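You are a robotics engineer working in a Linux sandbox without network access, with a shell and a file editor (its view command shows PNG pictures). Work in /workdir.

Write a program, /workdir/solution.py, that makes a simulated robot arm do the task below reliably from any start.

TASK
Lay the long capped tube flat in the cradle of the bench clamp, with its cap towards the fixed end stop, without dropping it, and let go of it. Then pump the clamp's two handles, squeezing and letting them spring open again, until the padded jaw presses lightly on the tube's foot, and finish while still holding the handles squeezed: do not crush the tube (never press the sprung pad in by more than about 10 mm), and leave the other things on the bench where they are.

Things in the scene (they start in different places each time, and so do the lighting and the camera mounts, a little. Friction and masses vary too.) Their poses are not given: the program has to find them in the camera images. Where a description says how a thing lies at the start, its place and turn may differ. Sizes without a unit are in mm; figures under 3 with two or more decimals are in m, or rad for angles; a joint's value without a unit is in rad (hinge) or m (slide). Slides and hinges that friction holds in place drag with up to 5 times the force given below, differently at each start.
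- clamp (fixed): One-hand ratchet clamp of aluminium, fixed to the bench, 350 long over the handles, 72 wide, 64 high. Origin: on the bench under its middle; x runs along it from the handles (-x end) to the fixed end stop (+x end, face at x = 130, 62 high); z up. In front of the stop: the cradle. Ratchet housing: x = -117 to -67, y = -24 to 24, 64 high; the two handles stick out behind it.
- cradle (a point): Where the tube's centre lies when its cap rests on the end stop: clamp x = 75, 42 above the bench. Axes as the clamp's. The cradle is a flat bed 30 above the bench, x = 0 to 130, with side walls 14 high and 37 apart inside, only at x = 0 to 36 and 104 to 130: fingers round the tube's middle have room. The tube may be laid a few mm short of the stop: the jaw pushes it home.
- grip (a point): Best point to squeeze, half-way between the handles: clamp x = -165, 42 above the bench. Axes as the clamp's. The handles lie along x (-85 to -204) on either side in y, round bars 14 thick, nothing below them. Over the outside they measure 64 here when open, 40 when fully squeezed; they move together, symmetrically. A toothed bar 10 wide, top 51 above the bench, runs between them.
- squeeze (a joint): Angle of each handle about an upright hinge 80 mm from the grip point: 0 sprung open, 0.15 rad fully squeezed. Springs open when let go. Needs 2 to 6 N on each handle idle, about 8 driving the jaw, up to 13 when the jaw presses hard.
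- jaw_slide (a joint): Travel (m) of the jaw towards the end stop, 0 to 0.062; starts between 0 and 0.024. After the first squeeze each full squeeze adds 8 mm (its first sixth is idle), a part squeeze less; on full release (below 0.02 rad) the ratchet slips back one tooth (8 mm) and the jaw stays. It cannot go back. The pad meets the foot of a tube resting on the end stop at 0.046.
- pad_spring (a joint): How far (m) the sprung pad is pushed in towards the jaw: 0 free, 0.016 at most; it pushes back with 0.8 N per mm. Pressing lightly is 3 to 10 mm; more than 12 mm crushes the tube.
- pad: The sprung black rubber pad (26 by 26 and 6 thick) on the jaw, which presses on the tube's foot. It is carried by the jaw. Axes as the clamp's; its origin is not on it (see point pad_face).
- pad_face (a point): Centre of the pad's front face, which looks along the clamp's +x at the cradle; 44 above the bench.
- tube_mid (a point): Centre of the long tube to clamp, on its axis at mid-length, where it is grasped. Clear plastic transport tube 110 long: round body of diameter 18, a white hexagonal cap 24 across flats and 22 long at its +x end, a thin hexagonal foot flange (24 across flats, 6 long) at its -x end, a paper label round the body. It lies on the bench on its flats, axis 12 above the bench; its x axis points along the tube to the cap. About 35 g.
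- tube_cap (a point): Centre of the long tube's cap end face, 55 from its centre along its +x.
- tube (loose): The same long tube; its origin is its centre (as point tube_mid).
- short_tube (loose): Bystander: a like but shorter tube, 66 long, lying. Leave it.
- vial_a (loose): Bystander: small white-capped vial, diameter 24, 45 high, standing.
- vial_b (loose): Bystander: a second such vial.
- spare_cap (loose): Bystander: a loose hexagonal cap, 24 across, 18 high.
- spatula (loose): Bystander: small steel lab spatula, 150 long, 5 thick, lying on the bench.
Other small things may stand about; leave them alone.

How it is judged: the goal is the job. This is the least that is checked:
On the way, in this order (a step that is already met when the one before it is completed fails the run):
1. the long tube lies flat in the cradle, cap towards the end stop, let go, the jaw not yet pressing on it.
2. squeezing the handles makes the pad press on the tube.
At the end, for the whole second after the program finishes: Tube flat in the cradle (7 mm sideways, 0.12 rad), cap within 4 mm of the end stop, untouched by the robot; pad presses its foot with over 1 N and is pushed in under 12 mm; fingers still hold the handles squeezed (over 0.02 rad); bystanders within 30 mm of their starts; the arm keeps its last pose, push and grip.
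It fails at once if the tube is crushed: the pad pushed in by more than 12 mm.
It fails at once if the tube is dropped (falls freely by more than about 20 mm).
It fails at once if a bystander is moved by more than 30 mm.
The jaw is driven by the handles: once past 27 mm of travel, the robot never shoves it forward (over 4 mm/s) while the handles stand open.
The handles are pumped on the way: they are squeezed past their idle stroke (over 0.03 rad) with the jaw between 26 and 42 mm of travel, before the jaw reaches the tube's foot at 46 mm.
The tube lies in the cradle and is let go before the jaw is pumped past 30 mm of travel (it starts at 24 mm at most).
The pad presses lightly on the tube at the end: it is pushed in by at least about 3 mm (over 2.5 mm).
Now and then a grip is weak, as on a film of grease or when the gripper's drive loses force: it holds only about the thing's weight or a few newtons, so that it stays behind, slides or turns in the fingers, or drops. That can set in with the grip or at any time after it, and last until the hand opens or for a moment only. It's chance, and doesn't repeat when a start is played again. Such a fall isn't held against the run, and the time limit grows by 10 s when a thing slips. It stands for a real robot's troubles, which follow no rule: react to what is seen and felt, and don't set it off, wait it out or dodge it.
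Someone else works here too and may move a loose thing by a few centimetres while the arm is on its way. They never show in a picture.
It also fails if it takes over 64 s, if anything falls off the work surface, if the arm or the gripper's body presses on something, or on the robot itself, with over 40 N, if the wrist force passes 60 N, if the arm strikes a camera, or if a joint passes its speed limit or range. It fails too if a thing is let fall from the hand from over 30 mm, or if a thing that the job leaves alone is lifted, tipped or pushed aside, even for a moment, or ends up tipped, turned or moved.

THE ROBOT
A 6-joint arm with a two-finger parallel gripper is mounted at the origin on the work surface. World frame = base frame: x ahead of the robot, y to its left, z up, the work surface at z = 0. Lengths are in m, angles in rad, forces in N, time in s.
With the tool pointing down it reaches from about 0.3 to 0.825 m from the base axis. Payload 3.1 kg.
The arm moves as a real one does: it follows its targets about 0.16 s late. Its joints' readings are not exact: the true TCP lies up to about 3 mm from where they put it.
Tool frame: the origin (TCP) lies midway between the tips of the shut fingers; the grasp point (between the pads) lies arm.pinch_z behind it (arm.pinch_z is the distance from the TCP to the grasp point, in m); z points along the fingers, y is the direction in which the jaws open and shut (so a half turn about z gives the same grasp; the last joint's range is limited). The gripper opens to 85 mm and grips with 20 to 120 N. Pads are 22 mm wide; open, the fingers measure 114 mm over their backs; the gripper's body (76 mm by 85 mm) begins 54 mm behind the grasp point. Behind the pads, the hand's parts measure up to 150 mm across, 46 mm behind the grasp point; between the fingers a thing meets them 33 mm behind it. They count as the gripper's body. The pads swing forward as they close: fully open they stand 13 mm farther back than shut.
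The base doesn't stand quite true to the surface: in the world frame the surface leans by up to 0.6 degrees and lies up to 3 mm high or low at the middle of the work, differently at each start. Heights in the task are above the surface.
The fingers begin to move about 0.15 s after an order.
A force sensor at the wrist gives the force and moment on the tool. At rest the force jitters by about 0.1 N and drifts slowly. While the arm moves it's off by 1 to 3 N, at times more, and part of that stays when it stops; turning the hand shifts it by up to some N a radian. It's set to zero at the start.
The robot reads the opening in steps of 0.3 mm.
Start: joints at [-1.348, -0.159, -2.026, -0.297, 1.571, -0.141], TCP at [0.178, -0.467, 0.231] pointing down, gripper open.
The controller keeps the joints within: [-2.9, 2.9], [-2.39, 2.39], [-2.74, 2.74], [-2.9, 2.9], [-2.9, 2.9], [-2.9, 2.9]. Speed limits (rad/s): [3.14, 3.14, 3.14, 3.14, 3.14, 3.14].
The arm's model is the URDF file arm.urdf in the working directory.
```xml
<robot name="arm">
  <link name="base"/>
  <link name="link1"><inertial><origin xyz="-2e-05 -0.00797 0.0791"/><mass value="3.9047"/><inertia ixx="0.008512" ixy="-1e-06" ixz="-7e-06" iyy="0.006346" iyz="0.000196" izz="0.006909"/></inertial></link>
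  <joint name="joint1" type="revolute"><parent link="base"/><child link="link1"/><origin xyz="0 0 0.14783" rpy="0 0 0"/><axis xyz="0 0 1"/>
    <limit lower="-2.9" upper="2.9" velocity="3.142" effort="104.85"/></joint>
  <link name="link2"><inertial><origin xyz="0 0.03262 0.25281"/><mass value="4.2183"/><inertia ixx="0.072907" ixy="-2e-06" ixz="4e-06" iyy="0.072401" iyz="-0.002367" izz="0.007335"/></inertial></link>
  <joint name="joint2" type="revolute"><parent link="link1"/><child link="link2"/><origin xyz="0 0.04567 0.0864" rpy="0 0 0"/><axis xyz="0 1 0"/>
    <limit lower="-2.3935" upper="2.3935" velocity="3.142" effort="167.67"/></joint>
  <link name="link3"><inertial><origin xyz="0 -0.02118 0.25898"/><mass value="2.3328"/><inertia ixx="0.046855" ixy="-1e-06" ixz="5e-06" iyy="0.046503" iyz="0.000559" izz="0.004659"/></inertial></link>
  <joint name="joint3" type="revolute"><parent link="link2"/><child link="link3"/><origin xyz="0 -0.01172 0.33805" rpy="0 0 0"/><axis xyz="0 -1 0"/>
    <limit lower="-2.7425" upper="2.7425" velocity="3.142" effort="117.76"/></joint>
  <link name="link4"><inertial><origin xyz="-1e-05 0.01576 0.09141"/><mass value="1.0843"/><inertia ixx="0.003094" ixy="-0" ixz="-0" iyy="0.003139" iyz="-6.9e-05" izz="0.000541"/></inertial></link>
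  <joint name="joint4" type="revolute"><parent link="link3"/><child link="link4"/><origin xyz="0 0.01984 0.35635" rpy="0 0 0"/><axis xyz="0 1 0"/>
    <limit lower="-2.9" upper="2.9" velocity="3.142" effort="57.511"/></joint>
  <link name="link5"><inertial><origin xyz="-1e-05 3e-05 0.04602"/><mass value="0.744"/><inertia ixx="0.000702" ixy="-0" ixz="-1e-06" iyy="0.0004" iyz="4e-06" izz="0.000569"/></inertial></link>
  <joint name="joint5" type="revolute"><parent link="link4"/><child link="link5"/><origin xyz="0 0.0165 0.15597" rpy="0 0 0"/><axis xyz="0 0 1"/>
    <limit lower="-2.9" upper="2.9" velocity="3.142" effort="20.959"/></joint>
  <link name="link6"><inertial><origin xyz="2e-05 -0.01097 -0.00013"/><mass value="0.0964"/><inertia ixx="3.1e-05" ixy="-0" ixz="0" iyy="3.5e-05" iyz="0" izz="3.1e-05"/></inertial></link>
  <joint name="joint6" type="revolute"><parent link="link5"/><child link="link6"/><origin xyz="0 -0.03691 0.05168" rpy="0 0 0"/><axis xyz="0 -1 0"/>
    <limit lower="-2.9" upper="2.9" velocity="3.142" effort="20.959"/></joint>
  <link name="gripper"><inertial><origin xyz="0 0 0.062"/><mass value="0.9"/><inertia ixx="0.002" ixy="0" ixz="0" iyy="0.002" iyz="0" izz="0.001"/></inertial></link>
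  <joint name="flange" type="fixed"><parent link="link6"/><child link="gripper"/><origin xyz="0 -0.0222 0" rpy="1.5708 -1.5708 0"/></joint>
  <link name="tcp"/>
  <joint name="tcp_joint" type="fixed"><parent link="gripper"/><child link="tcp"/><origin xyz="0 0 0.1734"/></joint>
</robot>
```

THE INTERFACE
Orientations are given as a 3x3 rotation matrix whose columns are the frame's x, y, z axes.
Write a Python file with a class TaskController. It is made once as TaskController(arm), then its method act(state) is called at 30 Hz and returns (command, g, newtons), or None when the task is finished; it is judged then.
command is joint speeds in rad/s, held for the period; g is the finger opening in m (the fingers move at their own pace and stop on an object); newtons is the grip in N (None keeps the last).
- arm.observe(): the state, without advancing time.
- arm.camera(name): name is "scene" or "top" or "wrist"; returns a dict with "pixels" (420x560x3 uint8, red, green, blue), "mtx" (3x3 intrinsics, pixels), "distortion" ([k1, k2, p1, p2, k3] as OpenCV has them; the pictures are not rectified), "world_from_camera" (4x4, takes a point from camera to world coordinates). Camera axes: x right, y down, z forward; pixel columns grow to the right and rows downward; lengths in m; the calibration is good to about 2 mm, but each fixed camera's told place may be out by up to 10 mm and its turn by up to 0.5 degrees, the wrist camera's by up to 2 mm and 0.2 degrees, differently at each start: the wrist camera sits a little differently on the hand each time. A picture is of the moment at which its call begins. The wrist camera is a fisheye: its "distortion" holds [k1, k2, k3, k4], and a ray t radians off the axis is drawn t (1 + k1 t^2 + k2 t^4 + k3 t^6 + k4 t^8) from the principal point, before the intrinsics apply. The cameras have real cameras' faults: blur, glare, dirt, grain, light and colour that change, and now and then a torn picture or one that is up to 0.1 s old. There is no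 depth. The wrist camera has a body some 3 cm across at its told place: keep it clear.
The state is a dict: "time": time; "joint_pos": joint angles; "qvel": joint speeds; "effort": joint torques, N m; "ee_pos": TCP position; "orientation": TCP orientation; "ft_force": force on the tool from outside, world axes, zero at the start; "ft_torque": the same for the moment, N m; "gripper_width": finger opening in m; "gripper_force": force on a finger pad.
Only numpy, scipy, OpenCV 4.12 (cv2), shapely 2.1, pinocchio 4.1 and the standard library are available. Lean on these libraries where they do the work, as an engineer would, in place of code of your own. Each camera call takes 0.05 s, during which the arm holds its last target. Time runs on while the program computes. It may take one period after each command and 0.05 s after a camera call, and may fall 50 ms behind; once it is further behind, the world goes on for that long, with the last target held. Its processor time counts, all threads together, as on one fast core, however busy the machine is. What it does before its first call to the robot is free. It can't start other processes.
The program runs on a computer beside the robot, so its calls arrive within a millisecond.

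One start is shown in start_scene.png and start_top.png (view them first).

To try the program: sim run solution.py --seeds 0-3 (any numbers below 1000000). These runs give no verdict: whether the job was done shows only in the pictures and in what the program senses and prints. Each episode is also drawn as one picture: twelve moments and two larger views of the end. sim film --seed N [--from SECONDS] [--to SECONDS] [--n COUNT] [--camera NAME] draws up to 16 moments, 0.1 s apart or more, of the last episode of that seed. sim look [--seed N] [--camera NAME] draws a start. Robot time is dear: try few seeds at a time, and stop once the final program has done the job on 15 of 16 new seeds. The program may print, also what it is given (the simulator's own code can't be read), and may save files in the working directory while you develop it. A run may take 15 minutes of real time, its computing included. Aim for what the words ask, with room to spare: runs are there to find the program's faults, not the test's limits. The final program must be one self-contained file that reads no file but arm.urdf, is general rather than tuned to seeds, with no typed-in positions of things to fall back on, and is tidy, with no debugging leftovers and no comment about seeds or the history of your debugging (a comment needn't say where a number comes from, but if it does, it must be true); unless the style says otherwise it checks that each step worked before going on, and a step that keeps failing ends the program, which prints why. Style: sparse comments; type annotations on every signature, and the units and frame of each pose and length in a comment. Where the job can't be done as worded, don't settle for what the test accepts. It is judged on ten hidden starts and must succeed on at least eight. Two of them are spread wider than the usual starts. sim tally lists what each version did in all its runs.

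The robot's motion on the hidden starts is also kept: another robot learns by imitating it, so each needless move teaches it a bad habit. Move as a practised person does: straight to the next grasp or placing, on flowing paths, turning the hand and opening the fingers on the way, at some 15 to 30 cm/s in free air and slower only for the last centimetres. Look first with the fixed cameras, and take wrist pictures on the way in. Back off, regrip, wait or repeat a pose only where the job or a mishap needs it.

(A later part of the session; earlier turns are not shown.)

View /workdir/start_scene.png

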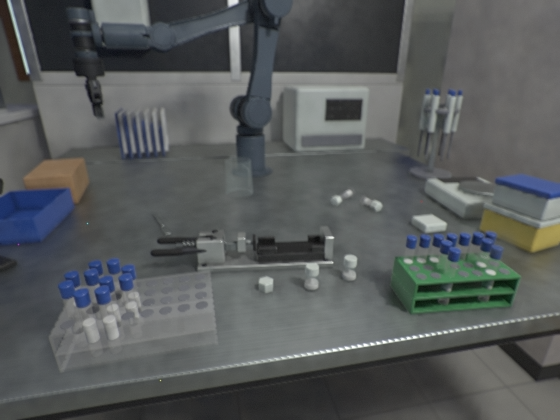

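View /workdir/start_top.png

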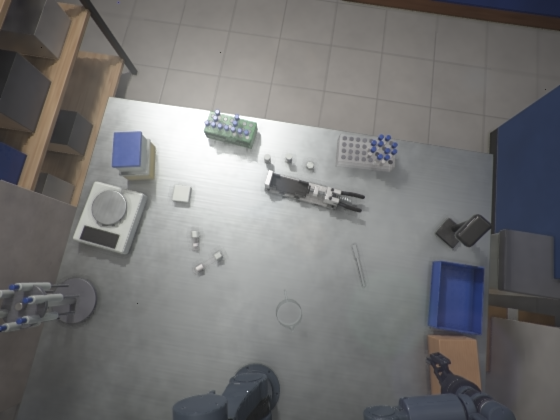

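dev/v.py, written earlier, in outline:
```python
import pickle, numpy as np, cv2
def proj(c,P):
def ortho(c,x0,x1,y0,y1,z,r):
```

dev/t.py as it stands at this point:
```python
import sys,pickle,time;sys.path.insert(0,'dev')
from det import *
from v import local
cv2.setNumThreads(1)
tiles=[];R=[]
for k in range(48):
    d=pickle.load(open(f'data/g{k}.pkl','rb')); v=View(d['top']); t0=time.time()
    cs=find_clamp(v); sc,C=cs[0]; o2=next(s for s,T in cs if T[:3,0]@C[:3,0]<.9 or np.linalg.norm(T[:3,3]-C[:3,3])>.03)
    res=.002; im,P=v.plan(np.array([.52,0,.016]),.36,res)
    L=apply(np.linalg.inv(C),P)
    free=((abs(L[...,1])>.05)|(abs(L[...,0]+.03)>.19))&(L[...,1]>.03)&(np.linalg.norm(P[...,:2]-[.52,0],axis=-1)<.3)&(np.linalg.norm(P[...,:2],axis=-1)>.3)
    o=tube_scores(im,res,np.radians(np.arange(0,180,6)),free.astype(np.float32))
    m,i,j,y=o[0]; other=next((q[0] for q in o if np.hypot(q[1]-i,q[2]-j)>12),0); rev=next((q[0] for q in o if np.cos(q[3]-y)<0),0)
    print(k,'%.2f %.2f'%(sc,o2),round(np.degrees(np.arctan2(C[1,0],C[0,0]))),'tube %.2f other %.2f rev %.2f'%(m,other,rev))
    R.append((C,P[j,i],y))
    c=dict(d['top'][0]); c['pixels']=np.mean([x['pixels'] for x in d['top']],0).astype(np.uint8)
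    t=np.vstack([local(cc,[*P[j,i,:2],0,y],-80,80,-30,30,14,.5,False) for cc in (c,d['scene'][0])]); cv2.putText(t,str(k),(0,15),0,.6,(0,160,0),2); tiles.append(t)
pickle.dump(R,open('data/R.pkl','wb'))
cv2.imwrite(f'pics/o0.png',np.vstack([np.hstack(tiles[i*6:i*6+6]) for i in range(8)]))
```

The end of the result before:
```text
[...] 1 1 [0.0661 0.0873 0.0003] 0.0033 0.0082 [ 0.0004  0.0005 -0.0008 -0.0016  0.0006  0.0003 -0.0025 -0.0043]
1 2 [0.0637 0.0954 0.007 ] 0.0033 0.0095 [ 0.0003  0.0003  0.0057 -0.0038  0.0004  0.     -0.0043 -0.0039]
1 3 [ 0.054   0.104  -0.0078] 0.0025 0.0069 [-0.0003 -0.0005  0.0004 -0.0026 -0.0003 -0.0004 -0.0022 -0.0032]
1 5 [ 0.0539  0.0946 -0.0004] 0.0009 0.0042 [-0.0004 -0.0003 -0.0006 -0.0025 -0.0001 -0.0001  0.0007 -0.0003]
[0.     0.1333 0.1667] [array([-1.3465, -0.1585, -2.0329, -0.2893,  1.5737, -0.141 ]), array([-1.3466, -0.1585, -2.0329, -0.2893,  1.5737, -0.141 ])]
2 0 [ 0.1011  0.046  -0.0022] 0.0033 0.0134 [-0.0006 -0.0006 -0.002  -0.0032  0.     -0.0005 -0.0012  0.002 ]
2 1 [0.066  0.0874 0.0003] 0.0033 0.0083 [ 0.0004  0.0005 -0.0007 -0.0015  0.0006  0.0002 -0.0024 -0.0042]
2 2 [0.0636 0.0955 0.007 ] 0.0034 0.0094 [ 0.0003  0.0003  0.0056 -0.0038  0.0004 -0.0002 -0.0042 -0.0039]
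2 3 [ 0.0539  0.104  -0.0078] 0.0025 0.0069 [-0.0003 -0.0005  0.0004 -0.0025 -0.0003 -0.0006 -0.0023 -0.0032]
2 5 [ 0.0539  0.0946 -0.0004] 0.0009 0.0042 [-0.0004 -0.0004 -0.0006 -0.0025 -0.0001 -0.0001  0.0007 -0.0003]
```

```bash
cd /workdir; cat > dev/p1.py <<'E'
"""Lay the long tube in the bench clamp, then pump the clamp until its pad presses lightly on the tube.

A pose is (x, y, z, yaw, pitch), in m and rad, in the world frame unless a comment says otherwise. The hand's pose
is that of the TCP: yaw and pitch are those of the tool's x axis, and at pitch 0 the fingers point straight down.
"""
from collections import deque
from dataclasses import dataclass, field
from typing import Any, Callable, Generator, Iterator

import cv2
import numpy as np
import pinocchio as pin
from scipy.interpolate import BSpline
from scipy.ndimage import gaussian_filter1d

Array = np.ndarray
Steps = Generator[None, None, Any]  # yields once per control period

DT = 1 / 30  # s
MM = 1e-3  # m
UP = np.array([0.0, 0.0, 1.0, 0.0, 0.0])  # world z, as a pose offset


def frame(pose: Array) -> pin.SE3:
    return pin.SE3(pin.rpy.rpyToMatrix(0.0, pose[4], pose[3]), np.array(pose[:3], float))


def pose_of(placement: pin.SE3) -> Array:
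    axis = placement.rotation[:, 0]
    return np.r_[placement.translation, np.arctan2(axis[1], axis[0]), -np.arcsin(np.clip(axis[2], -1, 1))]


def compose(pose: Array, offset: Array) -> Array:
    """The pose that `offset` (m, rad, in the frame of `pose`) has in the parent frame of `pose`."""
    return pose_of(frame(pose) * frame(offset))


def relative(pose: Array, other: Array) -> Array:
    """`other` in the frame of `pose` (m, rad)."""
    return pose_of(frame(pose).inverse() * frame(other))


def to_local(pose: Array, points: Array) -> Array:
    """World points (m) in the frame of `pose`."""
    return (points - pose[:3]) @ frame(pose).rotation


def wrap(angle: float | Array) -> float | Array:
    return (angle + np.pi) % (2 * np.pi) - np.pi


def unit(vectors: Array) -> Array:
    return vectors / np.linalg.norm(vectors, axis=-1, keepdims=True)


# ---------------------------------------------------------------- pictures


class View:
    """A picture with its camera's geometry. For the wrist camera, `state` is the robot's state at that moment."""

    def __init__(self, shot: dict, state: dict | None = None) -> None:
        self.state = state
        self.eye = shot["world_from_camera"][:3, 3]  # m, world
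        self.axes = shot["world_from_camera"][:3, :3]
        self.mtx, self.distortion = shot["mtx"], shot["distortion"]
        rgb = shot["pixels"].astype(np.float32)
        self.rgb = rgb if state else cv2.undistort(rgb, self.mtx, self.distortion)
        self.grey = np.log(cv2.cvtColor(self.rgb, cv2.COLOR_RGB2GRAY) + 20)

    def pixels(self, points: Array) -> Array:
        """Column and row of world points (m)."""
        rays = (points.reshape(-1, 3) - self.eye) @ self.axes
        flat = rays[:, :2] / np.maximum(rays[:, 2:], MM)
        if self.state:
            uv = cv2.fisheye.distortPoints(flat[None], self.mtx, self.distortion)
        else:
            uv = flat * self.mtx.diagonal()[:2] + self.mtx[:2, 2]
        return uv.reshape(*points.shape[:-1], 2).astype(np.float32)

    def sample(self, points: Array, image: Array | None = None) -> Array:
        """Picture values (log brightness by default) at a two-dimensional array of world points (m)."""
        return cv2.remap(self.grey if image is None else image, self.pixels(points), None, cv2.INTER_LINEAR,
                         borderMode=cv2.BORDER_REPLICATE)

    def sees(self, points: Array) -> Array:
        """Which world points (m) lie in the picture and are not hidden by the hand."""
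        uv = self.pixels(points)
        seen = ((uv > 4) & (uv < np.array(self.grey.shape[::-1]) - 5)).all(-1)
        if not self.state:
            return seen
        tool = self.state["orientation"]
        eye = (self.eye - self.state["ee_pos"]) @ tool  # m, tool frame
        rays = (points - self.eye) @ tool
        half = self.state["gripper_width"] / 2
        hidden = unit(points - self.eye) @ self.axes[:, 2] < 0.3
        for x in (0.012, -0.012):  # m, tool frame: the planes of the fingers' front and back
            along = (x - eye[0]) / np.minimum(rays[..., 0], -1e-6)
            y, z = eye[1] + along * rays[..., 1], eye[2] + along * rays[..., 2]
            hidden |= (along < 1) & (z < 0.002 - pad_setback(2 * half)) & (abs(y) > half - 0.002)
        return seen & ~hidden & (rays[..., 0] > -0.78 * rays[..., 2])


def pad_setback(opening: float) -> float:
    """How far (m, tool z) the finger tips stand behind the TCP at this opening (m)."""
    return 0.013 * (opening / 0.085) ** 2


def plane_grid(centre: Array, half: float, step: float) -> Array:
    """A level square of world points (m) about `centre`; columns run along x, rows along y."""
    ticks = np.arange(-int(half / step), int(half / step) + 1) * step
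    x, y = np.meshgrid(ticks, ticks)
    return np.stack([x, y, 0 * x], -1) + centre


def turned(image: Array, yaw: float) -> Array:
    """A square plan view, turned so that the direction `yaw` (rad) runs along its rows."""
    middle = (len(image) - 1) / 2
    return cv2.warpAffine(image, cv2.getRotationMatrix2D((middle, middle), np.degrees(yaw), 1), image.shape[:2])


# ---------------------------------------------------------------- edge models
# An edge is (start, end, a point on its inner side, contrast, weight), the points in mm in the thing's frame.
# Contrast is +1 where the inner side is the brighter one, -1 where it is the darker one, and 0 where that varies.

Edges = list[tuple]
Model = Callable[[Array], Edges]  # takes the camera's place (mm, the thing's frame)


def outline(corners: list[tuple], z: float, contrast: float, weight: float = 1.0) -> Edges:
    """The sides of a level convex polygon."""
    points = np.c_[corners, [z] * len(corners)]
    return [(a, b, points.mean(0), contrast, weight) for a, b in zip(points, np.roll(points, 1, 0))]


def rod(eye: Array, xs: tuple, y: float, z: float, radius: float, contrast: float, weight: float) -> Edges:
    """Both outlines of a round bar along x, in pieces between the stations `xs`."""
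    side = radius * unit(np.array([0, z - eye[2], eye[1] - y]))
    return [((a, y, z) + s * side, (b, y, z) + s * side, (a, y, z), contrast, weight)
            for a, b in zip(xs, xs[1:]) for s in (-1, 1)]


HEXAGON = np.array([[0, np.cos(a), np.sin(a)] for a in np.arange(7) * np.pi / 3])


def prism_ends(eye: Array, x0: float, x1: float, radius: float, contrast: float, weight: float) -> Edges:
    """The visible rims of a hexagonal prism along x that lies on a flat."""
    edges = []
    for a, b in zip(radius * HEXAGON, radius * HEXAGON[1:]):
        facing = unit(a + b) @ unit(eye - (a + b) / 2 - [(x0 + x1) / 2, 0, 0])
        if facing > 0.25:
            edges += [(a + [x, 0, 0], b + [x, 0, 0], a + [(x0 + x1) / 2, 0, 0], contrast, weight * facing)
                      for x in (x0, x1)]
    return edges


def tube_model(eye: Array) -> Edges:
    across = HEXAGON[:6] @ [0, -eye[2], eye[1]]
    corners = 13.86 * HEXAGON[[across.argmin(), across.argmax()]]
    edges = [(c + [x, 0, 0], c + [x + 11, 0, 0], (x, 0, 0), 0.3, 1.0) for c in corners for x in (33, 44)]
    edges += prism_ends(eye, 33, 55, 13.86, 0.4, 1.0)
    edges += rod(eye, (-45, -33, -21), 0, 0, 9.2, 0.3, 1.0) + prism_ends(eye, -45, -21, 10, 0.4, 0.8)
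    edges += rod(eye, (-18, 6, 30), 0, 0, 9, 0.3, 0.6)
    return edges + prism_ends(eye, -55, -49, 13.86, 0.3, 0.3)


def clamp_model(eye: Array, handles_open: bool = True) -> Edges:
    edges = [((130, y, 62), (130, y + 17, 62), (138, 0, 62), 1, 1.5) for y in (-26, -8.5, 9)]
    edges += outline([(130, 26), (146, 26), (146, -26), (130, -26)], 62, 0.4)[1:]
    edges += [((-67, y, 64), (-67, y + 24, 64), (-80, 0, 64), 0.5, 1.0) for y in (-24, 0)]
    edges += [((-87, -8, 64), (-87, 8, 64), (-80, 0, 64), 1, 1.0)]
    for s in (-1, 1):
        far = s * eye[1] < 26
        for a, b, z in ((2, 34, 44), (42, 70, 30), (70, 98, 30), (104, 122, 44)):
            z = z if far else 8
            edges.append(((a, 26 * s, z), (b, 26 * s, z), (a, 0, z), -1, 1.0))
        z = 30 if eye[0] > 0 else 8
        edges.append(((0, 15 * s, z), (0, 26 * s, z), (10, 20 * s, z), -1, 1.0))
        edges += outline([(-85, 15.5 * s) + 6.6 * c[1:] for c in HEXAGON[:6]], 66, -1, 0.5)
        cheek = (-105, 16 * s, 64)
        edges += [((-117, 8 * s, 64), (-117, 24 * s, 64), cheek, 1, 1.0),
                  ((-115, 8 * s, 64), (-93, 8 * s, 64), cheek, 1, 1.0),
                  ((-117, 24 * s, 64), (-93, 24 * s, 64), cheek, 0.5, 1.0)]
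        if handles_open:
            edges += rod(eye, (-196, -180, -164), 25 * s, 42, 7, -1, 1.0)
            edges.append(((-203.5, 22 * s, 42), (-203.5, 28 * s, 42), (-190, 25 * s, 42), -1, 1.0))
    return edges


def jaw_model(eye: Array, travel: float) -> Edges:
    """The cross edges of the jaw's top, at `travel` (mm)."""
    back, front = travel - 62, travel - 48
    return [((x, y, 62), (x, y + 9, 62), (back + 7, 0, 62), 0.6, 1.0) for x in (back, front) for y in (-13.5, -4.5, 4.5)]


class Scan:
    """The brightness steps that lie across each edge of a model at `pose`, out to `reach` pixels on either side."""

    STEP = 0.5  # pixels

    def __init__(self, view: View, model: Model, pose: Array, reach: float) -> None:
        rotation = frame(pose).rotation
        start, end, inner, contrast, weight = map(np.array, zip(*model(to_local(pose, view.eye) / MM)))
        start, end, inner = (p * MM @ rotation.T + pose[:3] for p in (start, end, inner))
        middle = (start + end) / 2
        normal = unit(np.cross(end - start, middle - view.eye))
        normal *= np.sign(((middle - inner) * normal).sum(1))[:, None]
        pitch = np.linalg.norm(middle - view.eye, axis=1) / view.mtx[1, 1]  # m per pixel
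        self.offsets = np.arange(-round(reach / self.STEP), round(reach / self.STEP) + 1) * self.STEP
        stations = start[:, None] + np.linspace(0.15, 0.85, 6)[:, None] * (end - start)[:, None]
        uv = view.pixels(stations)
        across = view.pixels(stations + (normal * pitch[:, None])[:, None]) - uv
        taps = uv[:, :, None] + across[:, :, None] * self.offsets[:, None].astype(np.float32)
        profile = cv2.remap(view.grey, taps.reshape(len(start), -1, 2), None, cv2.INTER_LINEAR,
                            borderMode=cv2.BORDER_REPLICATE).reshape(len(start), 6, -1).mean(1)
        slope = -gaussian_filter1d(profile, 1.3, order=1, mode="nearest") / self.STEP
        size = abs(slope)
        before, after = np.roll(size, 1, 1), np.roll(size, -1, 1)
        peak = (size > before) & (size >= after)
        peak[:, [0, -1]] = False
        wrong = np.clip(-np.sign(slope) * contrast[:, None], 0, 1)
        self.strength = peak * size**2 / (size**2 + (0.01 + 0.6 * np.median(size)) ** 2) * (1 - wrong)
        self.strength *= np.sqrt(size / (size.max(1, keepdims=True) + 1e-9)) ** 0.5
        self.places = self.offsets + peak * self.STEP * (after - before) / (2 * np.maximum(2 * size - before - after, 1e-9))
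        self.weight = weight * view.sees(stations).all(1)
        self.share = self.weight.sum() / weight.sum()
        lever = np.cross(middle - pose[:3], normal)
        self.jacobian = np.c_[normal, lever[:, 2], lever @ rotation[:, 1]] / pitch[:, None]  # pixels per m or rad

    def best_of(self, moves: Array, blur: float) -> tuple[Array, Array]:
        """The pose change among `moves` that puts most edges on steps, to within `blur` pixels, and all the scores."""
        closeness = np.exp(-0.5 * ((self.offsets[:, None] - self.offsets) / blur) ** 2).astype(np.float32)
        table = (self.strength[:, None].astype(np.float32) * closeness).max(2)
        index = np.rint((moves @ self.jacobian.T - self.offsets[0]) / self.STEP).astype(int)
        scores = table[np.arange(len(table)), index.clip(0, len(self.offsets) - 1)] @ self.weight
        return moves[scores.argmax()], scores / max(self.weight.sum(), 1e-6)

    def match(self, move: Array, blur: float) -> tuple[Array, Array]:
        """For each edge after the pose change `move`: how well a step supports it, and that step's place (pixels)."""
        support = self.strength * np.exp(-0.5 * ((self.places - (self.jacobian @ move)[:, None]) / blur) ** 2)
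        pick = np.arange(len(support)), support.argmax(1)
        return support[pick] * self.weight, self.places[pick]


@dataclass
class Fit:
    pose: Array
    quality: float  # 0 to 1: how much of the visible model lies on brightness steps
    share: float  # 0 to 1: how much of the model is visible


def fit_model(view: View, model: Model, guess: Array, search: tuple, spread: tuple) -> Fit:
    """Search within +-`search` (m, rad) of `guess`, then refine; `spread` (m, rad) is the prior's deviation."""
    pose = guess.copy()
    scan = Scan(view, model, pose, 1)
    gain = abs(scan.jacobian) * (scan.weight > 0)[:, None]  # pixels per m or rad
    extent = gain.max(0) * search
    if extent.any():
        counts = np.minimum(np.ceil(extent / 1.6), 8).astype(int)
        axes = [np.linspace(-r, r, 2 * n + 1) if n else [0.0] for r, n in zip(search, counts)]
        moves = np.stack(np.meshgrid(*axes), -1).reshape(-1, 5)
        pose += Scan(view, model, pose, min((gain @ search).max() + 3, 28)).best_of(moves, 1.3)[0]
    prior = np.diag(1 / np.square(spread))
    for blurs in ((2.0, 1.6, 1.3, 1.0), (1.2, 1.0, 0.8, 0.8)):
        scan, move = Scan(view, model, pose, 6), np.zeros(5)
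        for blur in blurs:
            support, places = scan.match(move, blur)
            weighted = scan.jacobian.T * support / 0.6**2
            move = np.linalg.solve(weighted @ scan.jacobian + prior, weighted @ places + prior @ (guess - pose))
        pose += move
    return Fit(pose, scan.match(move, 0.8)[0].sum() / max(scan.weight.sum(), 1e-6), scan.share)


# ---------------------------------------------------------------- searching

WORK_CENTRE = np.array([0.55, 0.0, 0.0])  # m, world: the middle of the arm's reach, straight ahead


def find_clamp(view: View) -> Fit:
    """Search a fixed camera's picture for the clamp's dark bed and handles; the edge model picks among the hits."""
    step = 0.004  # m
    plan = view.sample(plane_grid(WORK_CENTRE + [0, 0, 0.042], 0.5, step))
    plan = np.tanh((plan - cv2.GaussianBlur(plan, (0, 0), 8)) / 0.3)
    x, y = np.meshgrid(np.arange(-54, 39) * 4.0, abs(np.arange(-11, 12)) * 4.0)  # mm, clamp frame
    bed = (x > 0) & (x < 130) & (y < 26)
    handles = (x > -204) & (x < -117) & (abs(y - 24) < 7)
    metal = ((x > -117) & (x < -67) | (x > 130) & (x < 146)) & (y < 26)
    template = cv2.GaussianBlur((0.4 * metal - 0.6 * bed - handles).astype(np.float32), (0, 0), 0.8)
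    hits = []
    for yaw in np.radians(np.arange(0, 360, 4)):
        _, score, _, corner = cv2.minMaxLoc(cv2.matchTemplate(turned(plan, yaw), template, cv2.TM_CCOEFF_NORMED))
        offset = (np.array(corner) + [54, 11] - len(plan) // 2) * step
        hits.append((score, compose(np.r_[WORK_CENTRE, yaw, 0], np.r_[offset, 0, 0, 0])))
    hits.sort(key=lambda hit: -hit[0])
    fits = [fit_model(view, clamp_model, pose, (0.008, 0.008, 0, 0.04, 0), (0.02, 0.02, 0.002, 0.1, 0.001))
            for _, pose in hits[:10]]
    return max(fits, key=lambda fit: fit.quality)


def on_clamp(clamp: Array, points: Array, margin: float) -> Array:
    """Which world points (m) lie over the clamp, or within `margin` (m) of it."""
    local = to_local(clamp, points)
    return (abs(local[..., 0] + 0.029) < 0.175 + margin) & (abs(local[..., 1]) < 0.036 + margin)


def tube_candidates(view: View, centre: Array, half: float, clamp: Array | None) -> Steps:
    """Search a square of half-width `half` (m) about `centre` (m, world) for a cap and a label the right way apart.

    Returns (score, pose) pairs, best first. With `clamp` given, the clamp is left out.
    """
    step = 0.002  # m
    grid = plane_grid(centre + [0, 0, 0.004], half + 0.06, step)
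    plan = cv2.GaussianBlur(view.sample(grid), (0, 0), 0.7)
    coarse = grid[::3, ::3]
    usable = view.sees(coarse)
    if clamp is not None:
        usable &= ~on_clamp(clamp, coarse, 0.003)
    usable = cv2.resize(usable.astype(np.float32), plan.shape)
    slopes = np.dstack([cv2.Sobel(plan, -1, 1, 0), cv2.Sobel(plan, -1, 0, 1)]) * usable[..., None]
    size = np.hypot(slopes[..., 0], slopes[..., 1])
    noise = np.median(size[usable > 0]) if usable.any() else 0.0
    clutter = cv2.blur(np.minimum(size, 4 * noise + 0.1) + noise * (1 - usable), (45, 45))
    slopes /= (1.5 * clutter + 0.06)[..., None]
    middle = len(plan) // 2
    distance = np.linalg.norm(grid[..., :2] - centre[:2], axis=-1)
    inside = ((distance < half) & (np.linalg.norm(grid[..., :2], axis=-1) > 0.3)).astype(np.float32)

    def at(image: Array, x: float, y: float = 0.0) -> Array:  # x, y in mm, tube frame
        return np.roll(image, (-round(y * MM / step), -round(x * MM / step)), (0, 1))

    def rising(slope: Array) -> Array:
        return np.maximum(slope, -0.8 * slope) / (abs(slope) + 1)

    hits = []
    for count, yaw in enumerate(np.radians(np.arange(0, 180, 6))):
        u, v = cv2.split(turned(slopes, yaw))
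        cos, sin = float(np.cos(yaw)), float(np.sin(yaw))
        along, across = cv2.blur(cos * u + sin * v, (1, 9)), cv2.blur(cos * v - sin * u, (11, 1))
        back, front, right, left = rising(along), rising(-along), rising(across), rising(-across)
        cap, label = (np.sqrt((at(back, -x) + at(front, x)) * (at(right, 0, -y) + at(left, 0, y)))
                      for x, y in ((11, 13), (12, 9)))
        wall = abs(cv2.blur(across, (15, 1)))
        wall /= wall + 0.5
        beside = cv2.blur(np.maximum(right, left), (31, 3))
        body = 0.25 * (at(wall, 0, 9) + at(wall, 0, -9)) - 0.8 * cv2.blur(np.maximum(back, front), (15, 1))
        crowding = 0.8 * np.minimum(at(beside, 0, 24), at(beside, 0, -24))
        allowed = turned(inside, yaw)
        for way in (1, -1):
            score = (np.sqrt(abs(at(cap, 44 * way) * at(label, -33 * way))) + at(body, 6 * way) - crowding) * allowed
            _, best, _, place = cv2.minMaxLoc(score)
            offset = np.r_[(np.array(place) - middle) * step, 0, np.pi * (way < 0), 0]
            hits.append((best, compose(np.r_[centre, yaw, 0], offset)))
        if (count + 1) % max(1, 400_000 // plan.size) == 0:
            yield
    distinct = []
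    for score, pose in sorted(hits, key=lambda hit: -hit[0]):
        if all(np.linalg.norm(pose[:2] - other[:2]) > 0.02 or abs(np.sin(pose[3] - other[3])) > 0.4
               for _, other in distinct):
            distinct.append((score, pose))
    return distinct[:4]


def end_for_end(tube: Array) -> Array:
    """The tube pose in which cap and label change places."""
    return compose(tube, np.array([0.011, 0, 0, np.pi, 0]))


def finish(steps: Steps) -> Any:
    """Run a computation to its end at once."""
    try:
        while True:
            next(steps)
    except StopIteration as end:
        return end.value
E
cat > dev/t.py <<'E'
import sys,pickle,time;sys.path.insert(0,'dev')
from p1 import *
from v import local
cv2.setNumThreads(1)
tiles=[];R=[]
for k in range(48):
    d=pickle.load(open(f'data/g{k}.pkl','rb')); c=dict(d['top'][0]); c['pixels']=np.mean([x['pixels'] for x in d['top']],0)
    v=View(c); t0=time.time()
    f=find_clamp(v); C=f.pose; t1=time.time()
    cs=finish(tube_candidates(v,np.array([.5,0,.012]),.3,C)); t2=time.time()
    side=[round(to_local(C,p[:3])[1],2) for s,p in cs]
    cs.sort(key=lambda h:-(h[0]-.3*(to_local(C,h[1][:3])[1]<0)))
    p=cs[0][1]
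    fs=[fit_model(v,tube_model,q,(.004,.004,0,.1,0),(.01,.01,.001,.2,.001)) for q in (p,end_for_end(p))]
    print(k,'%.2f'%f.quality,round(np.degrees(C[3])),np.round([s for s,_ in cs],2),np.array(side),'%.2f %.2f'%(fs[0].quality,fs[1].quality),'t %.2f %.2f'%(t1-t0,t2-t1))
    R.append((C,p)); c['pixels']=c['pixels'].astype(np.uint8)
    t=local(c,[*p[:2],0,p[3]],-80,80,-30,30,14,.5,False); cv2.putText(t,str(k),(0,15),0,.6,(0,160,0),2); tiles.append(t)
pickle.dump(R,open('data/R.pkl','wb'))
cv2.imwrite(f'pics/o0.png',np.vstack([np.hstack(tiles[i*6:i*6+6]) for i in range(8)]))
E
python3 dev/t.py
```

View /workdir/pics/o0.png

```text
0 0.83 80 [1.45 0.9  0.86 0.82] [ 0.23 -0.01 -0.05 -0.05] 0.78 0.66 t 0.17 0.24
1 0.77 92 [1.35 0.99 1.19 1.01] [ 0.14 -0.12 -0.01  0.09] 0.73 0.63 t 0.17 0.21
2 0.80 79 [1.55 1.04 1.03 1.01] [ 0.13 -0.05 -0.02 -0.05] 0.71 0.70 t 0.15 0.21
3 0.80 101 [1.52 1.1  1.06 0.94] [ 0.13 -0.05 -0.07 -0.01] 0.73 0.62 t 0.17 0.23
4 0.79 80 [1.64 1.37 0.96 0.88] [ 0.11 -0.16 -0.05 -0.05] 0.79 0.62 t 0.17 0.23
5 0.75 88 [1.36 0.99 0.87 0.81] [ 0.15 -0.08 -0.05 -0.05] 0.80 0.59 t 0.15 0.22
6 0.85 85 [1.51 1.05 0.98 0.86] [ 0.16 -0.17 -0.15 -0.15] 0.78 0.62 t 0.17 0.22
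7 0.80 84 [1.63 1.07 0.97 0.96] [0.08 0.05 0.03 0.08] 0.70 0.67 t 0.19 0.24
8 0.85 96 [1.53 1.04 0.97 0.94] [ 0.17 -0.05 -0.08 -0.02] 0.70 0.69 t 0.16 0.21
9 0.77 82 [1.52 0.85 0.88 0.85] [ 0.17 -0.05 -0.14  0.04] 0.69 0.70 t 0.16 0.22
10 0.81 96 [1.1  0.81 0.83 0.82] [ 0.06 -0.03 -0.01  0.05] 0.57 0.51 t 0.16 0.22
11 0.79 79 [0.87 0.94 0.9  0.86] [-0.05 -0.02  0.17 -0.03] 0.61 0.41 t 0.16 0.21
12 0.84 80 [1.21 1.11 1.08 1.01] [0.12 0.05 0.03 0.07] 0.59 0.60 t 0.16 0.21
13 0.87 84 [1.17 0.96 0.95 0.87] [ 0.15 -0.14 -0.14 -0.  ] 0.60 0.58 t 0.15 0.22
14 0.79 99 [1.32 1.2  1.08 1.08] [0.13 0.07 0.07 0.05] 0.69 0.68 t 0.16 0.20
15 0.79 82 [1.44 1.29 0.94 1.07] [ 0.13 -0.12 -0.06  0.15] 0.70 0.64 t 0.13 0.19
16 0.87 87 [1.64 1.02 0.98 0.97] [0.08 0.14 0.14 0.11] 0.80 0.62 t 0.13 0.20
17 0.83 87 [1.69 1.03 0.97 0.89] [ 0.17 -0.15 -0.13 -0.13] 0.76 0.71 t 0.12 0.19
18 0.71 81 [1.13 0.84 1.03 0.86] [ 0.17 -0.11 -0.05  0.21] 0.77 0.55 t 0.12 0.20
19 0.85 80 [1.45 1.34 0.88 0.96] [ 0.11 -0.18 -0.14  0.05] 0.63 0.69 t 0.13 0.20
20 0.83 90 [1.34 1.21 1.05 0.96] [ 0.22 -0.11 -0.11 -0.07] 0.68 0.64 t 0.13 0.19
21 0.80 93 [1.17 1.16 0.98 1.09] [ 0.22  0.05 -0.05  0.05] 0.56 0.59 t 0.13 0.20
22 0.84 81 [1.39 1.17 1.11 0.9 ] [0.23 0.05 0.24 0.05] 0.62 0.68 t 0.13 0.20
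23 0.83 80 [1.38 1.06 1.22 1.05] [ 0.15 -0.09  0.05 -0.09] 0.67 0.64 t 0.13 0.20
24 0.77 90 [1.44 1.14 0.91 0.86] [-0.09  0.24 -0.02 -0.04] 0.67 0.64 t 0.13 0.20
25 0.82 86 [1.18 1.09 0.98 1.04] [ 0.05  0.05 -0.23  0.06] 0.54 0.67 t 0.13 0.20
26 0.77 88 [1.42 1.03 1.01 1.01] [0.15 0.05 0.08 0.05] 0.64 0.67 t 0.13 0.20
27 0.79 95 [1.61 1.1  0.98 0.98] [ 0.16 -0.07 -0.1  -0.11] 0.81 0.61 t 0.13 0.20
28 0.85 80 [1.09 1.05 1.03 0.96] [0.05 0.12 0.07 0.08] 0.39 0.40 t 0.12 0.19
29 0.80 85 [1.1  0.93 1.06 0.92] [ 0.09 -0.14  0.1  -0.14] 0.54 0.55 t 0.12 0.19
30 0.80 92 [1.23 1.03 0.98 0.93] [ 0.14 -0.08 -0.08 -0.11] 0.63 0.62 t 0.13 0.20
31 0.77 89 [1.49 1.   0.98 0.94] [ 0.14 -0.05 -0.05 -0.06] 0.71 0.68 t 0.12 0.19
32 0.88 86 [1.04 1.11 1.   0.98] [-0.16  0.11 -0.15 -0.07] 0.60 0.44 t 0.12 0.19
33 0.82 84 [1.51 1.25 1.15 1.1 ] [ 0.14 -0.13 -0.08 -0.05] 0.70 0.70 t 0.12 0.20
34 0.81 94 [1.14 0.99 0.95 1.06] [ 0.15 -0.12  0.05  0.05] 0.59 0.53 t 0.17 0.17
35 0.82 101 [1.62 1.08 0.98 0.93] [ 0.13 -0.09 -0.05 -0.05] 0.74 0.65 t 0.15 0.19
36 0.82 88 [1.32 1.03 1.   0.99] [0.14 0.05 0.05 0.05] 0.68 0.65 t 0.12 0.18
37 0.83 95 [1.44 1.31 0.99 0.98] [ 0.04 -0.21  0.02 -0.2 ] 0.80 0.58 t 0.12 0.19
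38 0.77 93 [1.4  1.13 0.94 0.94] [0.15 0.05 0.17 0.03] 0.63 0.66 t 0.12 0.19
39 0.80 86 [1.29 0.86 0.93 0.92] [ 0.23 -0.04 -0.1   0.05] 0.59 0.56 t 0.15 0.21
40 0.79 80 [1.5  1.38 1.04 1.  ] [ 0.13 -0.13  0.11 -0.11] 0.63 0.69 t 0.16 0.20
41 0.85 95 [1.53 1.07 1.   0.86] [ 0.16 -0.14 -0.12 -0.09] 0.71 0.70 t 0.12 0.18
42 0.83 98 [1.18 1.02 0.99 0.97] [0.16 0.05 0.05 0.05] 0.62 0.59 t 0.12 0.18
43 0.83 98 [1.6  0.85 1.08 0.82] [ 0.14 -0.19  0.11 -0.05] 0.76 0.71 t 0.12 0.17
44 0.75 101 [1.27 1.06 0.96 0.85] [0.13 0.05 0.08 0.04] 0.65 0.61 t 0.13 0.24
45 0.77 98 [1.21 1.21 0.87 0.99] [ 0.22 -0.02 -0.05  0.05] 0.66 0.59 t 0.13 0.17
46 0.72 94 [1.42 0.94 0.81 0.84] [ 0.14  0.28 -0.04  0.03] 0.82 0.55 t 0.12 0.18
47 0.80 81 [1.21 0.96 0.92 0.96] [ 0.13 -0.01  0.05  0.05] 0.58 0.60 t 0.16 0.18
```

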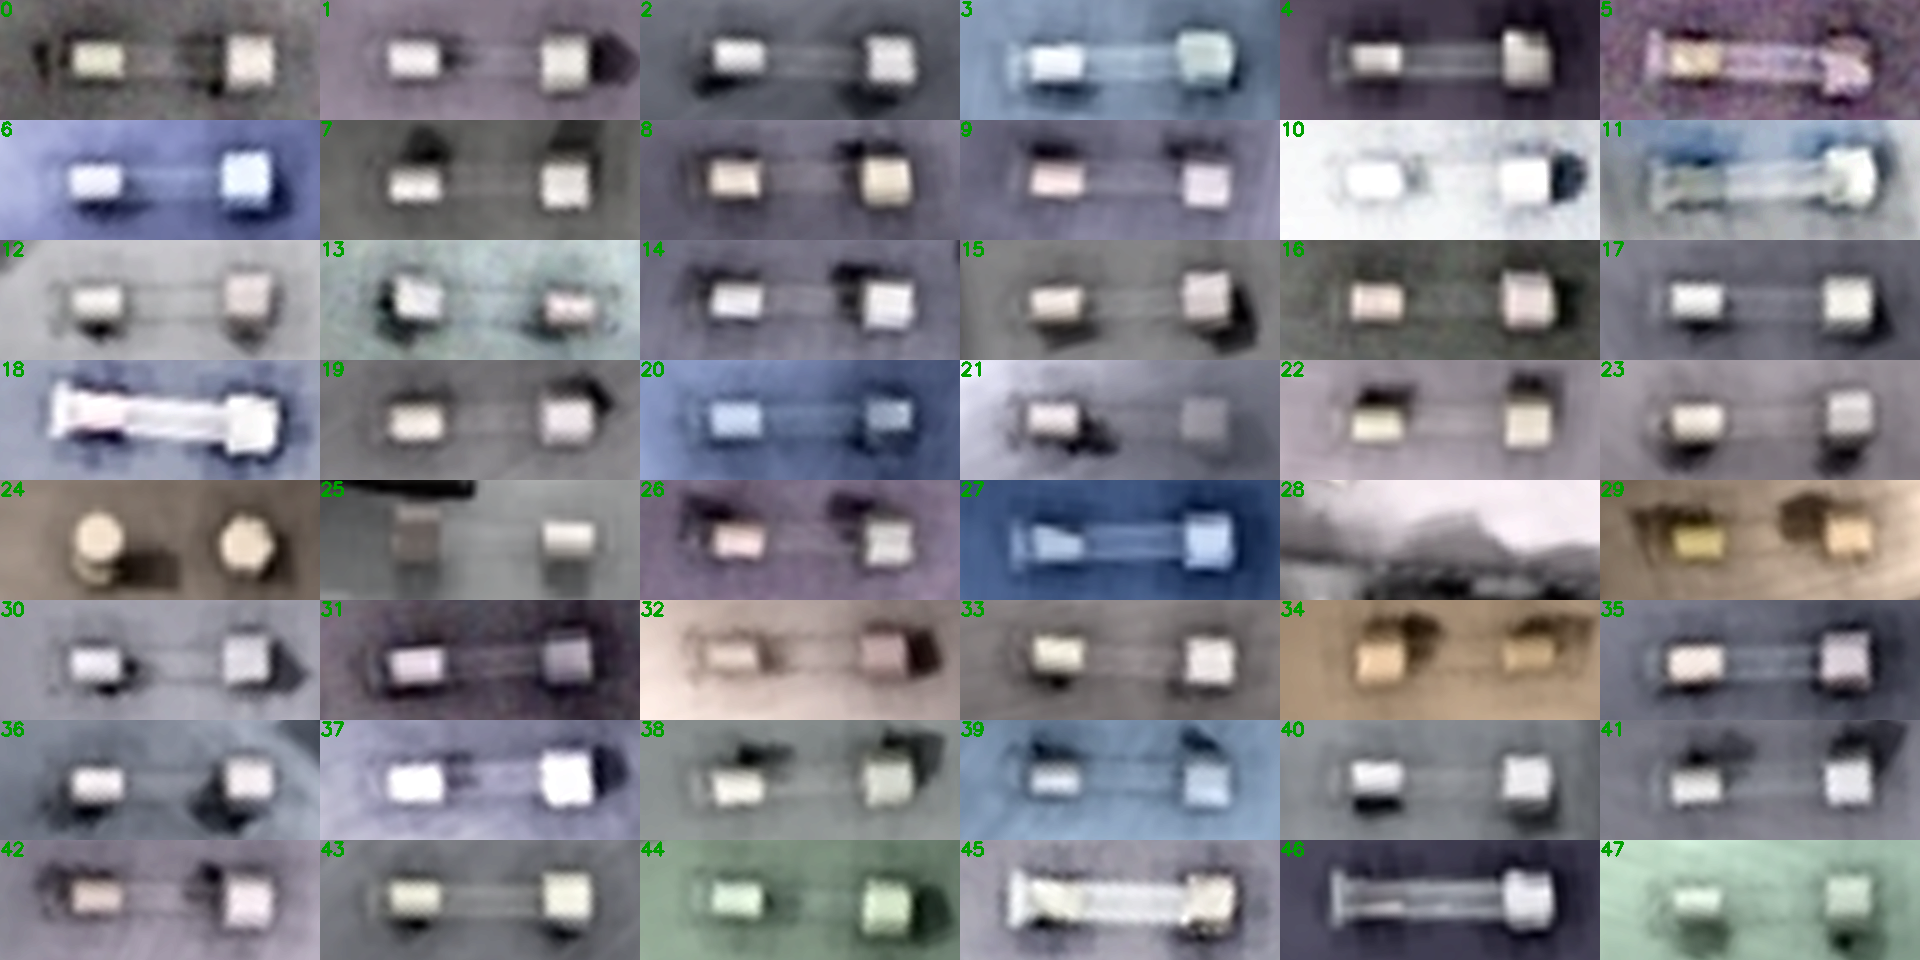

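```bash
cd /workdir; cat > dev/t2.py <<'E'
import sys,pickle,time;sys.path.insert(0,'dev')
from p1 import *
np.set_printoptions(precision=2,suppress=True,linewidth=170)
R=pickle.load(open('data/R.pkl','rb')); F=[]
for k in range(48):
    if k in (24,28): continue
    d=pickle.load(open(f'data/g{k}.pkl','rb')); c=dict(d['top'][0]); c['pixels']=np.mean([x['pixels'] for x in d['top']],0)
    v=View(c); p=R[k][1]
    if k in (13,25,34): p=end_for_end(p)
    ff=[fit_model(v,tube_model,q,(.004,.004,0,.1,0),(.01,.01,.001,.2,.001)) for q in (p,end_for_end(p))]
    def cues(p):
        x,y=np.meshgrid(np.arange(-20,21),np.arange(-20,21)); P=np.stack([x+44,y,0*x+5],-1)*MM@frame(p).rotation.T+p[:3]
        g=v.sample(P); rgb=v.sample(P,v.rgb)[14:27,12:29].mean((0,1))
        gx=cv2.Sobel(g,-1,1,0); gy=cv2.Sobel(g,-1,0,1)
        ends=abs(gx[:,7:12].mean(1))+abs(gx[:,29:34].mean(1)); ring=abs(y[:,0])
        sides=abs(gy[:,12:29].mean(1))
        return np.array([ends[(ring>=9)&(ring<=13)].mean()/ends[ring<=13].mean(), sides[(ring>=12)&(ring<=15)].mean()/sides[(ring>=5)&(ring<=15)].mean(), -np.log(rgb[0]/rgb[2])*10, -np.log(rgb[1]/rgb[2])*10, np.log(np.hypot(gx,gy).mean())])
    f=np.r_[cues(p)-cues(end_for_end(p)),(ff[0].quality-ff[1].quality)*3]; F.append(f); print(k,f)
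F=np.array(F); print((F>0).mean(0),F.mean(0)/F.std(0)); w=np.linalg.solve(np.cov(F.T),F.mean(0)); print(w,np.sort(F@w))
E
python3 dev/t2.py
cat > dev/t3.py <<'E'
import sys,pickle,time;sys.path.insert(0,'dev')
from p1 import *
np.set_printoptions(precision=1,suppress=True,linewidth=170)
for k in range(3):
    log,pics=pickle.load(open(f'data/f{k}.pkl','rb')); v=View(pics[0]); C=find_clamp(v).pose
    cs=finish(tube_candidates(v,np.array([.5,0,.012]),.3,C)); T=cs[0][1]; print('top',C*1e3,T*1e3)
    for c in pics[7:-1]:
        v=View(c,c['st']); t0=time.time()
        f=fit_model(v,clamp_model,C,(.02,.02,0,.04,0),(.02,.02,.006,.1,.006)); t1=time.time()
        cs=finish(tube_candidates(v,np.r_[T[:2],.012],.07,C)); t2=time.time()
        ff=[fit_model(v,tube_model,q,(.003,.003,0,.06,0),(.01,.01,.005,.2,.01)) for q in (cs[0][1],end_for_end(cs[0][1]))]
        j=Scan(v,lambda e:jaw_model(e,12),f.pose,24); mv=np.arange(-14,14.1,.25)[:,None]*MM*np.r_[frame(f.pose).rotation[:,0],0,0]; b,s=j.best_of(mv,.8)
        print(c['tag'],f.pose*1e3,'q%.2f s%.2f'%(f.quality,f.share),'jaw %.1f %.2f'%(s.argmax()/4-2,s.max()),'|',ff[0].pose*1e3,'%.2f %.2f q%.2f %.2f s%.2f'%(cs[0][0],cs[1][0],ff[0].quality,ff[1].quality,ff[0].share),'%.3f %.3f'%(t1-t0,t2-t1))
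E
OMP_NUM_THREADS=1 python3 dev/t3.py
```

```text
0 [0.47 0.81 0.12 0.26 0.02 0.39]
1 [ 0.32  0.71 -0.14 -0.22  0.19  0.31]
2 [ 0.25  0.49 -0.06 -0.04 -0.04  0.03]
3 [ 0.26  0.82  0.09 -0.13  0.04  0.32]
4 [ 0.38  1.13 -0.09 -0.09  0.11  0.5 ]
5 [ 0.39  0.91  0.46  0.59 -0.04  0.64]
6 [ 0.39  1.03  0.07 -0.12  0.21  0.49]
7 [ 0.24  0.83 -0.03 -0.02  0.04  0.09]
8 [ 0.26  0.67 -0.12 -0.16  0.11  0.02]
9 [ 0.22  0.55  0.5   0.28 -0.15 -0.03]
10 [ 0.17  0.39 -0.03 -0.01  0.9   0.2 ]
11 [-0.75  0.48 -0.09 -0.02  0.32  0.58]
12 [ 0.15  0.28 -0.16  0.02 -0.16 -0.03]
13 [-0.2  -0.07  0.11 -0.02  0.28 -0.05]
14 [ 0.27  0.64 -0.05 -0.07  0.11  0.05]
15 [0.36 0.91 0.11 0.14 0.15 0.2 ]
16 [0.48 1.14 0.17 0.13 0.27 0.56]
17 [ 0.42  0.56 -0.22 -0.19  0.09  0.13]
18 [ 0.03  0.33  0.01 -0.15  0.02  0.68]
19 [ 0.14  0.4   0.26  0.27  0.1  -0.17]
20 [0.21 0.07 0.04 0.02 0.08 0.13]
21 [ 0.17  0.23  0.29  0.16 -1.03 -0.12]
22 [-0.09  0.44  0.06  0.13 -0.16 -0.17]
23 [ 0.4   0.37  0.29  0.24 -0.09  0.1 ]
25 [ 0.61  0.38 -0.39 -0.04 -0.2   0.38]
26 [ 0.4   0.58  0.39 -0.02 -0.04 -0.08]
27 [ 0.35  1.09 -0.12 -0.06  0.26  0.6 ]
29 [ 0.27  0.25  0.43  0.66 -0.13 -0.04]
30 [ 0.09  0.33 -0.04 -0.03 -0.06  0.02]
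31 [ 0.11  0.    0.14  0.09 -0.23  0.09]
32 [0.27 0.65 0.05 0.21 0.29 0.5 ]
33 [-0.24  0.17  0.3   0.3  -0.03 -0.01]
34 [-0.09 -0.36  0.2   0.2   0.33 -0.17]
35 [0.38 0.63 0.32 0.31 0.07 0.27]
36 [-0.02 -0.14 -0.03 -0.   -0.01  0.08]
37 [ 0.39  1.22 -0.04 -0.04  0.37  0.67]
38 [-0.12  0.1   0.05 -0.07 -0.17 -0.1 ]
39 [ 0.06  0.68  0.32  0.15 -0.14  0.09]
40 [-0.38  0.5  -0.05 -0.03 -0.16 -0.16]
41 [0.09 0.21 0.15 0.14 0.06 0.05]
42 [0.26 0.53 0.28 0.16 0.15 0.11]
43 [0.08 0.75 0.07 0.06 0.01 0.14]
44 [ 0.39  0.44 -0.21 -0.21  0.23  0.12]
45 [-0.6   0.41 -0.07  0.01  0.06  0.2 ]
46 [-0.4   1.06 -0.05 -0.1   0.37  0.82]
47 [-0.01  0.49 -0.03 -0.01  0.15 -0.06]
[0.76 0.93 0.57 0.48 0.63 0.72] [0.52 1.49 0.37 0.31 0.21 0.69]
[-0.54  5.22  0.96  1.99  0.17 -1.57] [-0.91 -0.88 -0.09  0.1   0.15  0.34  0.56  0.61  1.26  1.33  1.4   1.52  1.71  1.71  1.9   1.92  1.93  2.13  2.23  2.31  2.49  2.63  2.89  2.91  2.91  2.94  2.94  2.99
  3.04  3.07  3.26  3.46  3.6   3.82  3.82  3.97  4.02  4.02  4.27  4.28  4.36  4.63  4.65  5.06  5.15  5.24]
top [ 645.8  -55.6    0.1 1371.3   -0. ] [558.7 162.5  12.  942.5  -0. ]
m [ 639.1  -51.7   -0.3 1397.9   -2.6] q0.67 s1.00 jaw 16.5 0.34 | [547.2 169.4  12.8 944.2  -1.3] 1.11 0.80 q0.69 0.47 s1.00 0.008 0.045
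m [ 641.4  -54.6    0.3 1373.1   -0.8] q0.72 s0.72 jaw 20.2 0.57 | [550.4 164.9  11.8 917.3  -0.7] 1.08 0.75 q0.61 0.47 s1.00 0.008 0.046
m [ 641.7  -55.9    5.2 1405.1    0.5] q0.81 s0.41 jaw -2.0 0.00 | [552.  162.9  11.3 910.6  -0.2] 1.21 0.81 q0.74 0.58 s1.00 0.008 0.046
m [ 643.3  -55.5    3.5 1406.2    0.5] q0.86 s0.36 jaw -2.0 0.00 | [552.2 162.2  11.  905.6   0.1] 1.23 0.70 q0.76 0.59 s1.00 0.008 0.047
s [ 645.2  -54.9   -1.  1397.    -0.2] q0.93 s0.34 jaw -2.0 0.00 | [552.4 162.4  10.7 907.1  -0.1] 1.25 0.68 q0.75 0.59 s1.00 0.008 0.046
s [ 647.1  -54.8   -2.1 1398.    -0.5] q0.89 s0.32 jaw -2.0 0.00 | [552.2 161.8  12.7 909.5  -0.7] 1.02 0.82 q0.67 0.54 s1.00 0.008 0.047
s [ 646.2  -55.6    0.1 1373.8   -0. ] q0.29 s0.07 jaw -2.0 0.00 | [556.3 156.7  13.7 716.7   1.5] 1.13 1.00 q0.45 0.34 s1.00 0.009 0.047
s [ 640.8  -55.8    4.3 1380.     0. ] q0.95 s0.29 jaw -2.0 0.00 | [  564.7   159.8    12.5 -2166.9     0.4] 1.28 0.90 q0.34 0.29 s1.00 0.009 0.047
s [ 640.9  -55.6    1.8 1384.9   -0.3] q0.76 s0.60 jaw 21.0 0.86 | [ 554.9  156.4   12.8 1063.1   -0.7] 1.32 1.00 q0.29 0.31 s1.00 0.009 0.047
s [ 640.3  -56.2    1.4 1388.3    1.2] q0.73 s0.86 jaw 20.5 0.74 | [ 611.   129.7   11.3 2188.5   -0.1] 1.39 1.30 q0.28 0.28 s1.00 0.009 0.038
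s [ 638.3  -54.5    2.7 1392.5    1.3] q0.63 s0.72 jaw 20.0 0.79 | [ 624.6  154.6   12.4 1484.4   -0. ] 0.43 0.41 q0.21 0.20 s0.84 0.006 0.031
top [ 650.9  136.7   -1.4 1755.3    0. ] [518.  134.6  12.  104.7  -0. ]
m [ 654.3  127.6   -0.2 1775.9   -1.8] q0.68 s1.00 jaw 14.0 0.43 | [522.2 127.1  11.2 157.1   0. ] 1.36 0.89 q0.68 0.56 s1.00 0.006 0.032
m [ 657.   127.    -2.3 1773.3   -1.7] q0.74 s1.00 jaw 7.5 0.57 | [524.  123.7   9.1 133.4   0.2] 1.41 1.00 q0.73 0.64 s1.00 0.005 0.031
m [ 657.2  125.4   -0.7 1767.6   -0.2] q0.78 s0.98 jaw 8.8 0.80 | [524.8 121.8   8.7 147.4   0.1] 1.44 0.83 q0.76 0.53 s1.00 0.005 0.032
m [ 659.1  125.4   -1.8 1760.    -2.4] q0.78 s0.81 jaw 8.8 0.69 | [524.5 121.3   8.5 142.1  -0.3] 1.43 0.86 q0.77 0.66 s1.00 0.005 0.031
s [ 659.1  125.5   -1.8 1760.1   -2.8] q0.78 s0.81 jaw 8.0 0.76 | [524.6 121.2   8.6 141.2  -0.2] 1.47 0.79 q0.80 0.67 s1.00 0.005 0.031
s [ 656.3  124.7   -2.3 1786.4   -1.8] q0.67 s0.76 jaw 8.5 0.75 | [524.6 121.1   9.1 144.6  -0.8] 1.30 0.83 q0.75 0.57 s1.00 0.005 0.039
s [ 660.2  123.3    1.9 1760.     0.5] q0.90 s0.41 jaw -2.0 0.00 | [523.  119.    9.5 150.6   0.2] 1.19 0.63 q0.73 0.46 s1.00 0.008 0.042
s [ 659.1  124.4   -2.3 1760.5   -1.4] q0.73 s0.76 jaw 8.8 0.73 | [  529.9   127.8     9.8 -3025.5    -0.2] 0.98 0.79 q0.44 0.49 s1.00 0.006 0.032
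s [ 658.7  124.1   -2.  1757.8    2. ] q0.82 s0.82 jaw 8.8 0.81 | [541.2  96.4  11.9 110.8   0.6] 0.78 0.78 q0.31 0.24 s1.00 0.007 0.036
s [ 659.   124.5   -3.  1753.6    1. ] q0.77 s0.73 jaw 8.8 0.74 | [  533.2   111.9    13.4 -2618.6     0.7] 0.88 0.76 q0.37 0.38 s1.00 0.006 0.031
s [ 659.   126.9   -1.8 1756.3    0.9] q0.78 s0.84 jaw 7.8 0.81 | [ 589.2  126.4   12.9 -618.    -0. ] 0.00 0.00 q0.40 0.37 s0.28 0.006 0.032
top [ 707.8   18.1   -0.3 1402.2    0. ] [ 482.4   65.6   12.  1047.2   -0. ]
m [ 699.3   23.2   -4.2 1418.    -2.7] q0.64 s1.00 jaw 18.8 0.38 | [  480.     71.7    11.4 -2134.6     0.2] 1.00 0.80 q0.35 0.42 s1.00 0.006 0.032
m [ 700.1   18.9   -0.9 1426.9   -1.4] q0.58 s1.00 jaw 17.5 0.36 | [ 473.8   64.5    9.2 1049.    -0.1] 1.06 0.74 q0.59 0.47 s1.00 0.005 0.031
m [ 698.3   17.5    0.4 1400.4   -0.1] q0.75 s0.60 jaw 15.8 0.66 | [ 492.    54.7    5.2 1032.9   -0. ] 1.44 0.77 q0.80 0.54 s1.00 0.006 0.042
m [ 704.8   19.4   -5.6 1415.     0. ] q0.83 s0.41 jaw 11.5 0.59 | [ 492.1   54.4    4.2 1033.    -0.6] 1.53 0.77 q0.83 0.54 s1.00 0.005 0.033
s [ 704.1   19.    -4.8 1414.7    0.1] q0.81 s0.41 jaw 11.5 0.64 | [ 492.2   54.4    4.3 1031.1   -0.6] 1.56 0.75 q0.83 0.53 s1.00 0.006 0.034
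s [ 692.2   15.8    3.9 1405.1   -1.4] q0.85 s0.41 jaw -2.0 0.00 | [ 491.4   54.2    4.9 1033.7   -1.9] 1.49 0.77 q0.80 0.48 s1.00 0.006 0.039
s [ 701.8   17.    -3.5 1425.3    0.1] q0.83 s0.27 jaw -2.0 0.00 | [473.4  92.2  11.1 -38.   -2.1] 0.81 0.62 q0.29 0.31 s0.87 0.007 0.036
s [ 698.3   16.3    2.7 1413.6    1.7] q0.79 s0.41 jaw -2.0 0.00 | [ 493.2   55.6   11.3 1038.5   -0.1] 1.51 0.86 q0.76 0.54 s1.00 0.007 0.032
s [ 698.6   17.    -0.7 1411.6   -0.1] q0.79 s0.91 jaw 15.5 0.83 | [  493.7    64.9     7.6 -1957.2    -0. ] 1.69 0.98 q0.55 0.81 s1.00 0.007 0.033
s [ 698.5   16.7   -0.9 1412.3   -4.9] q0.75 s0.82 jaw 14.8 0.92 | [  499.4    60.9    13.6 -1950.8     1.2] 1.50 0.85 q0.56 0.76 s1.00 0.007 0.033
s [ 696.5   17.8   -0.9 1412.1   -4.4] q0.84 s1.00 jaw 15.5 0.97 | [ 527.6   15.4   12.  -628.3    0. ] 0.15 0.11 q0.00 0.22 s0.00 0.007 0.033
```

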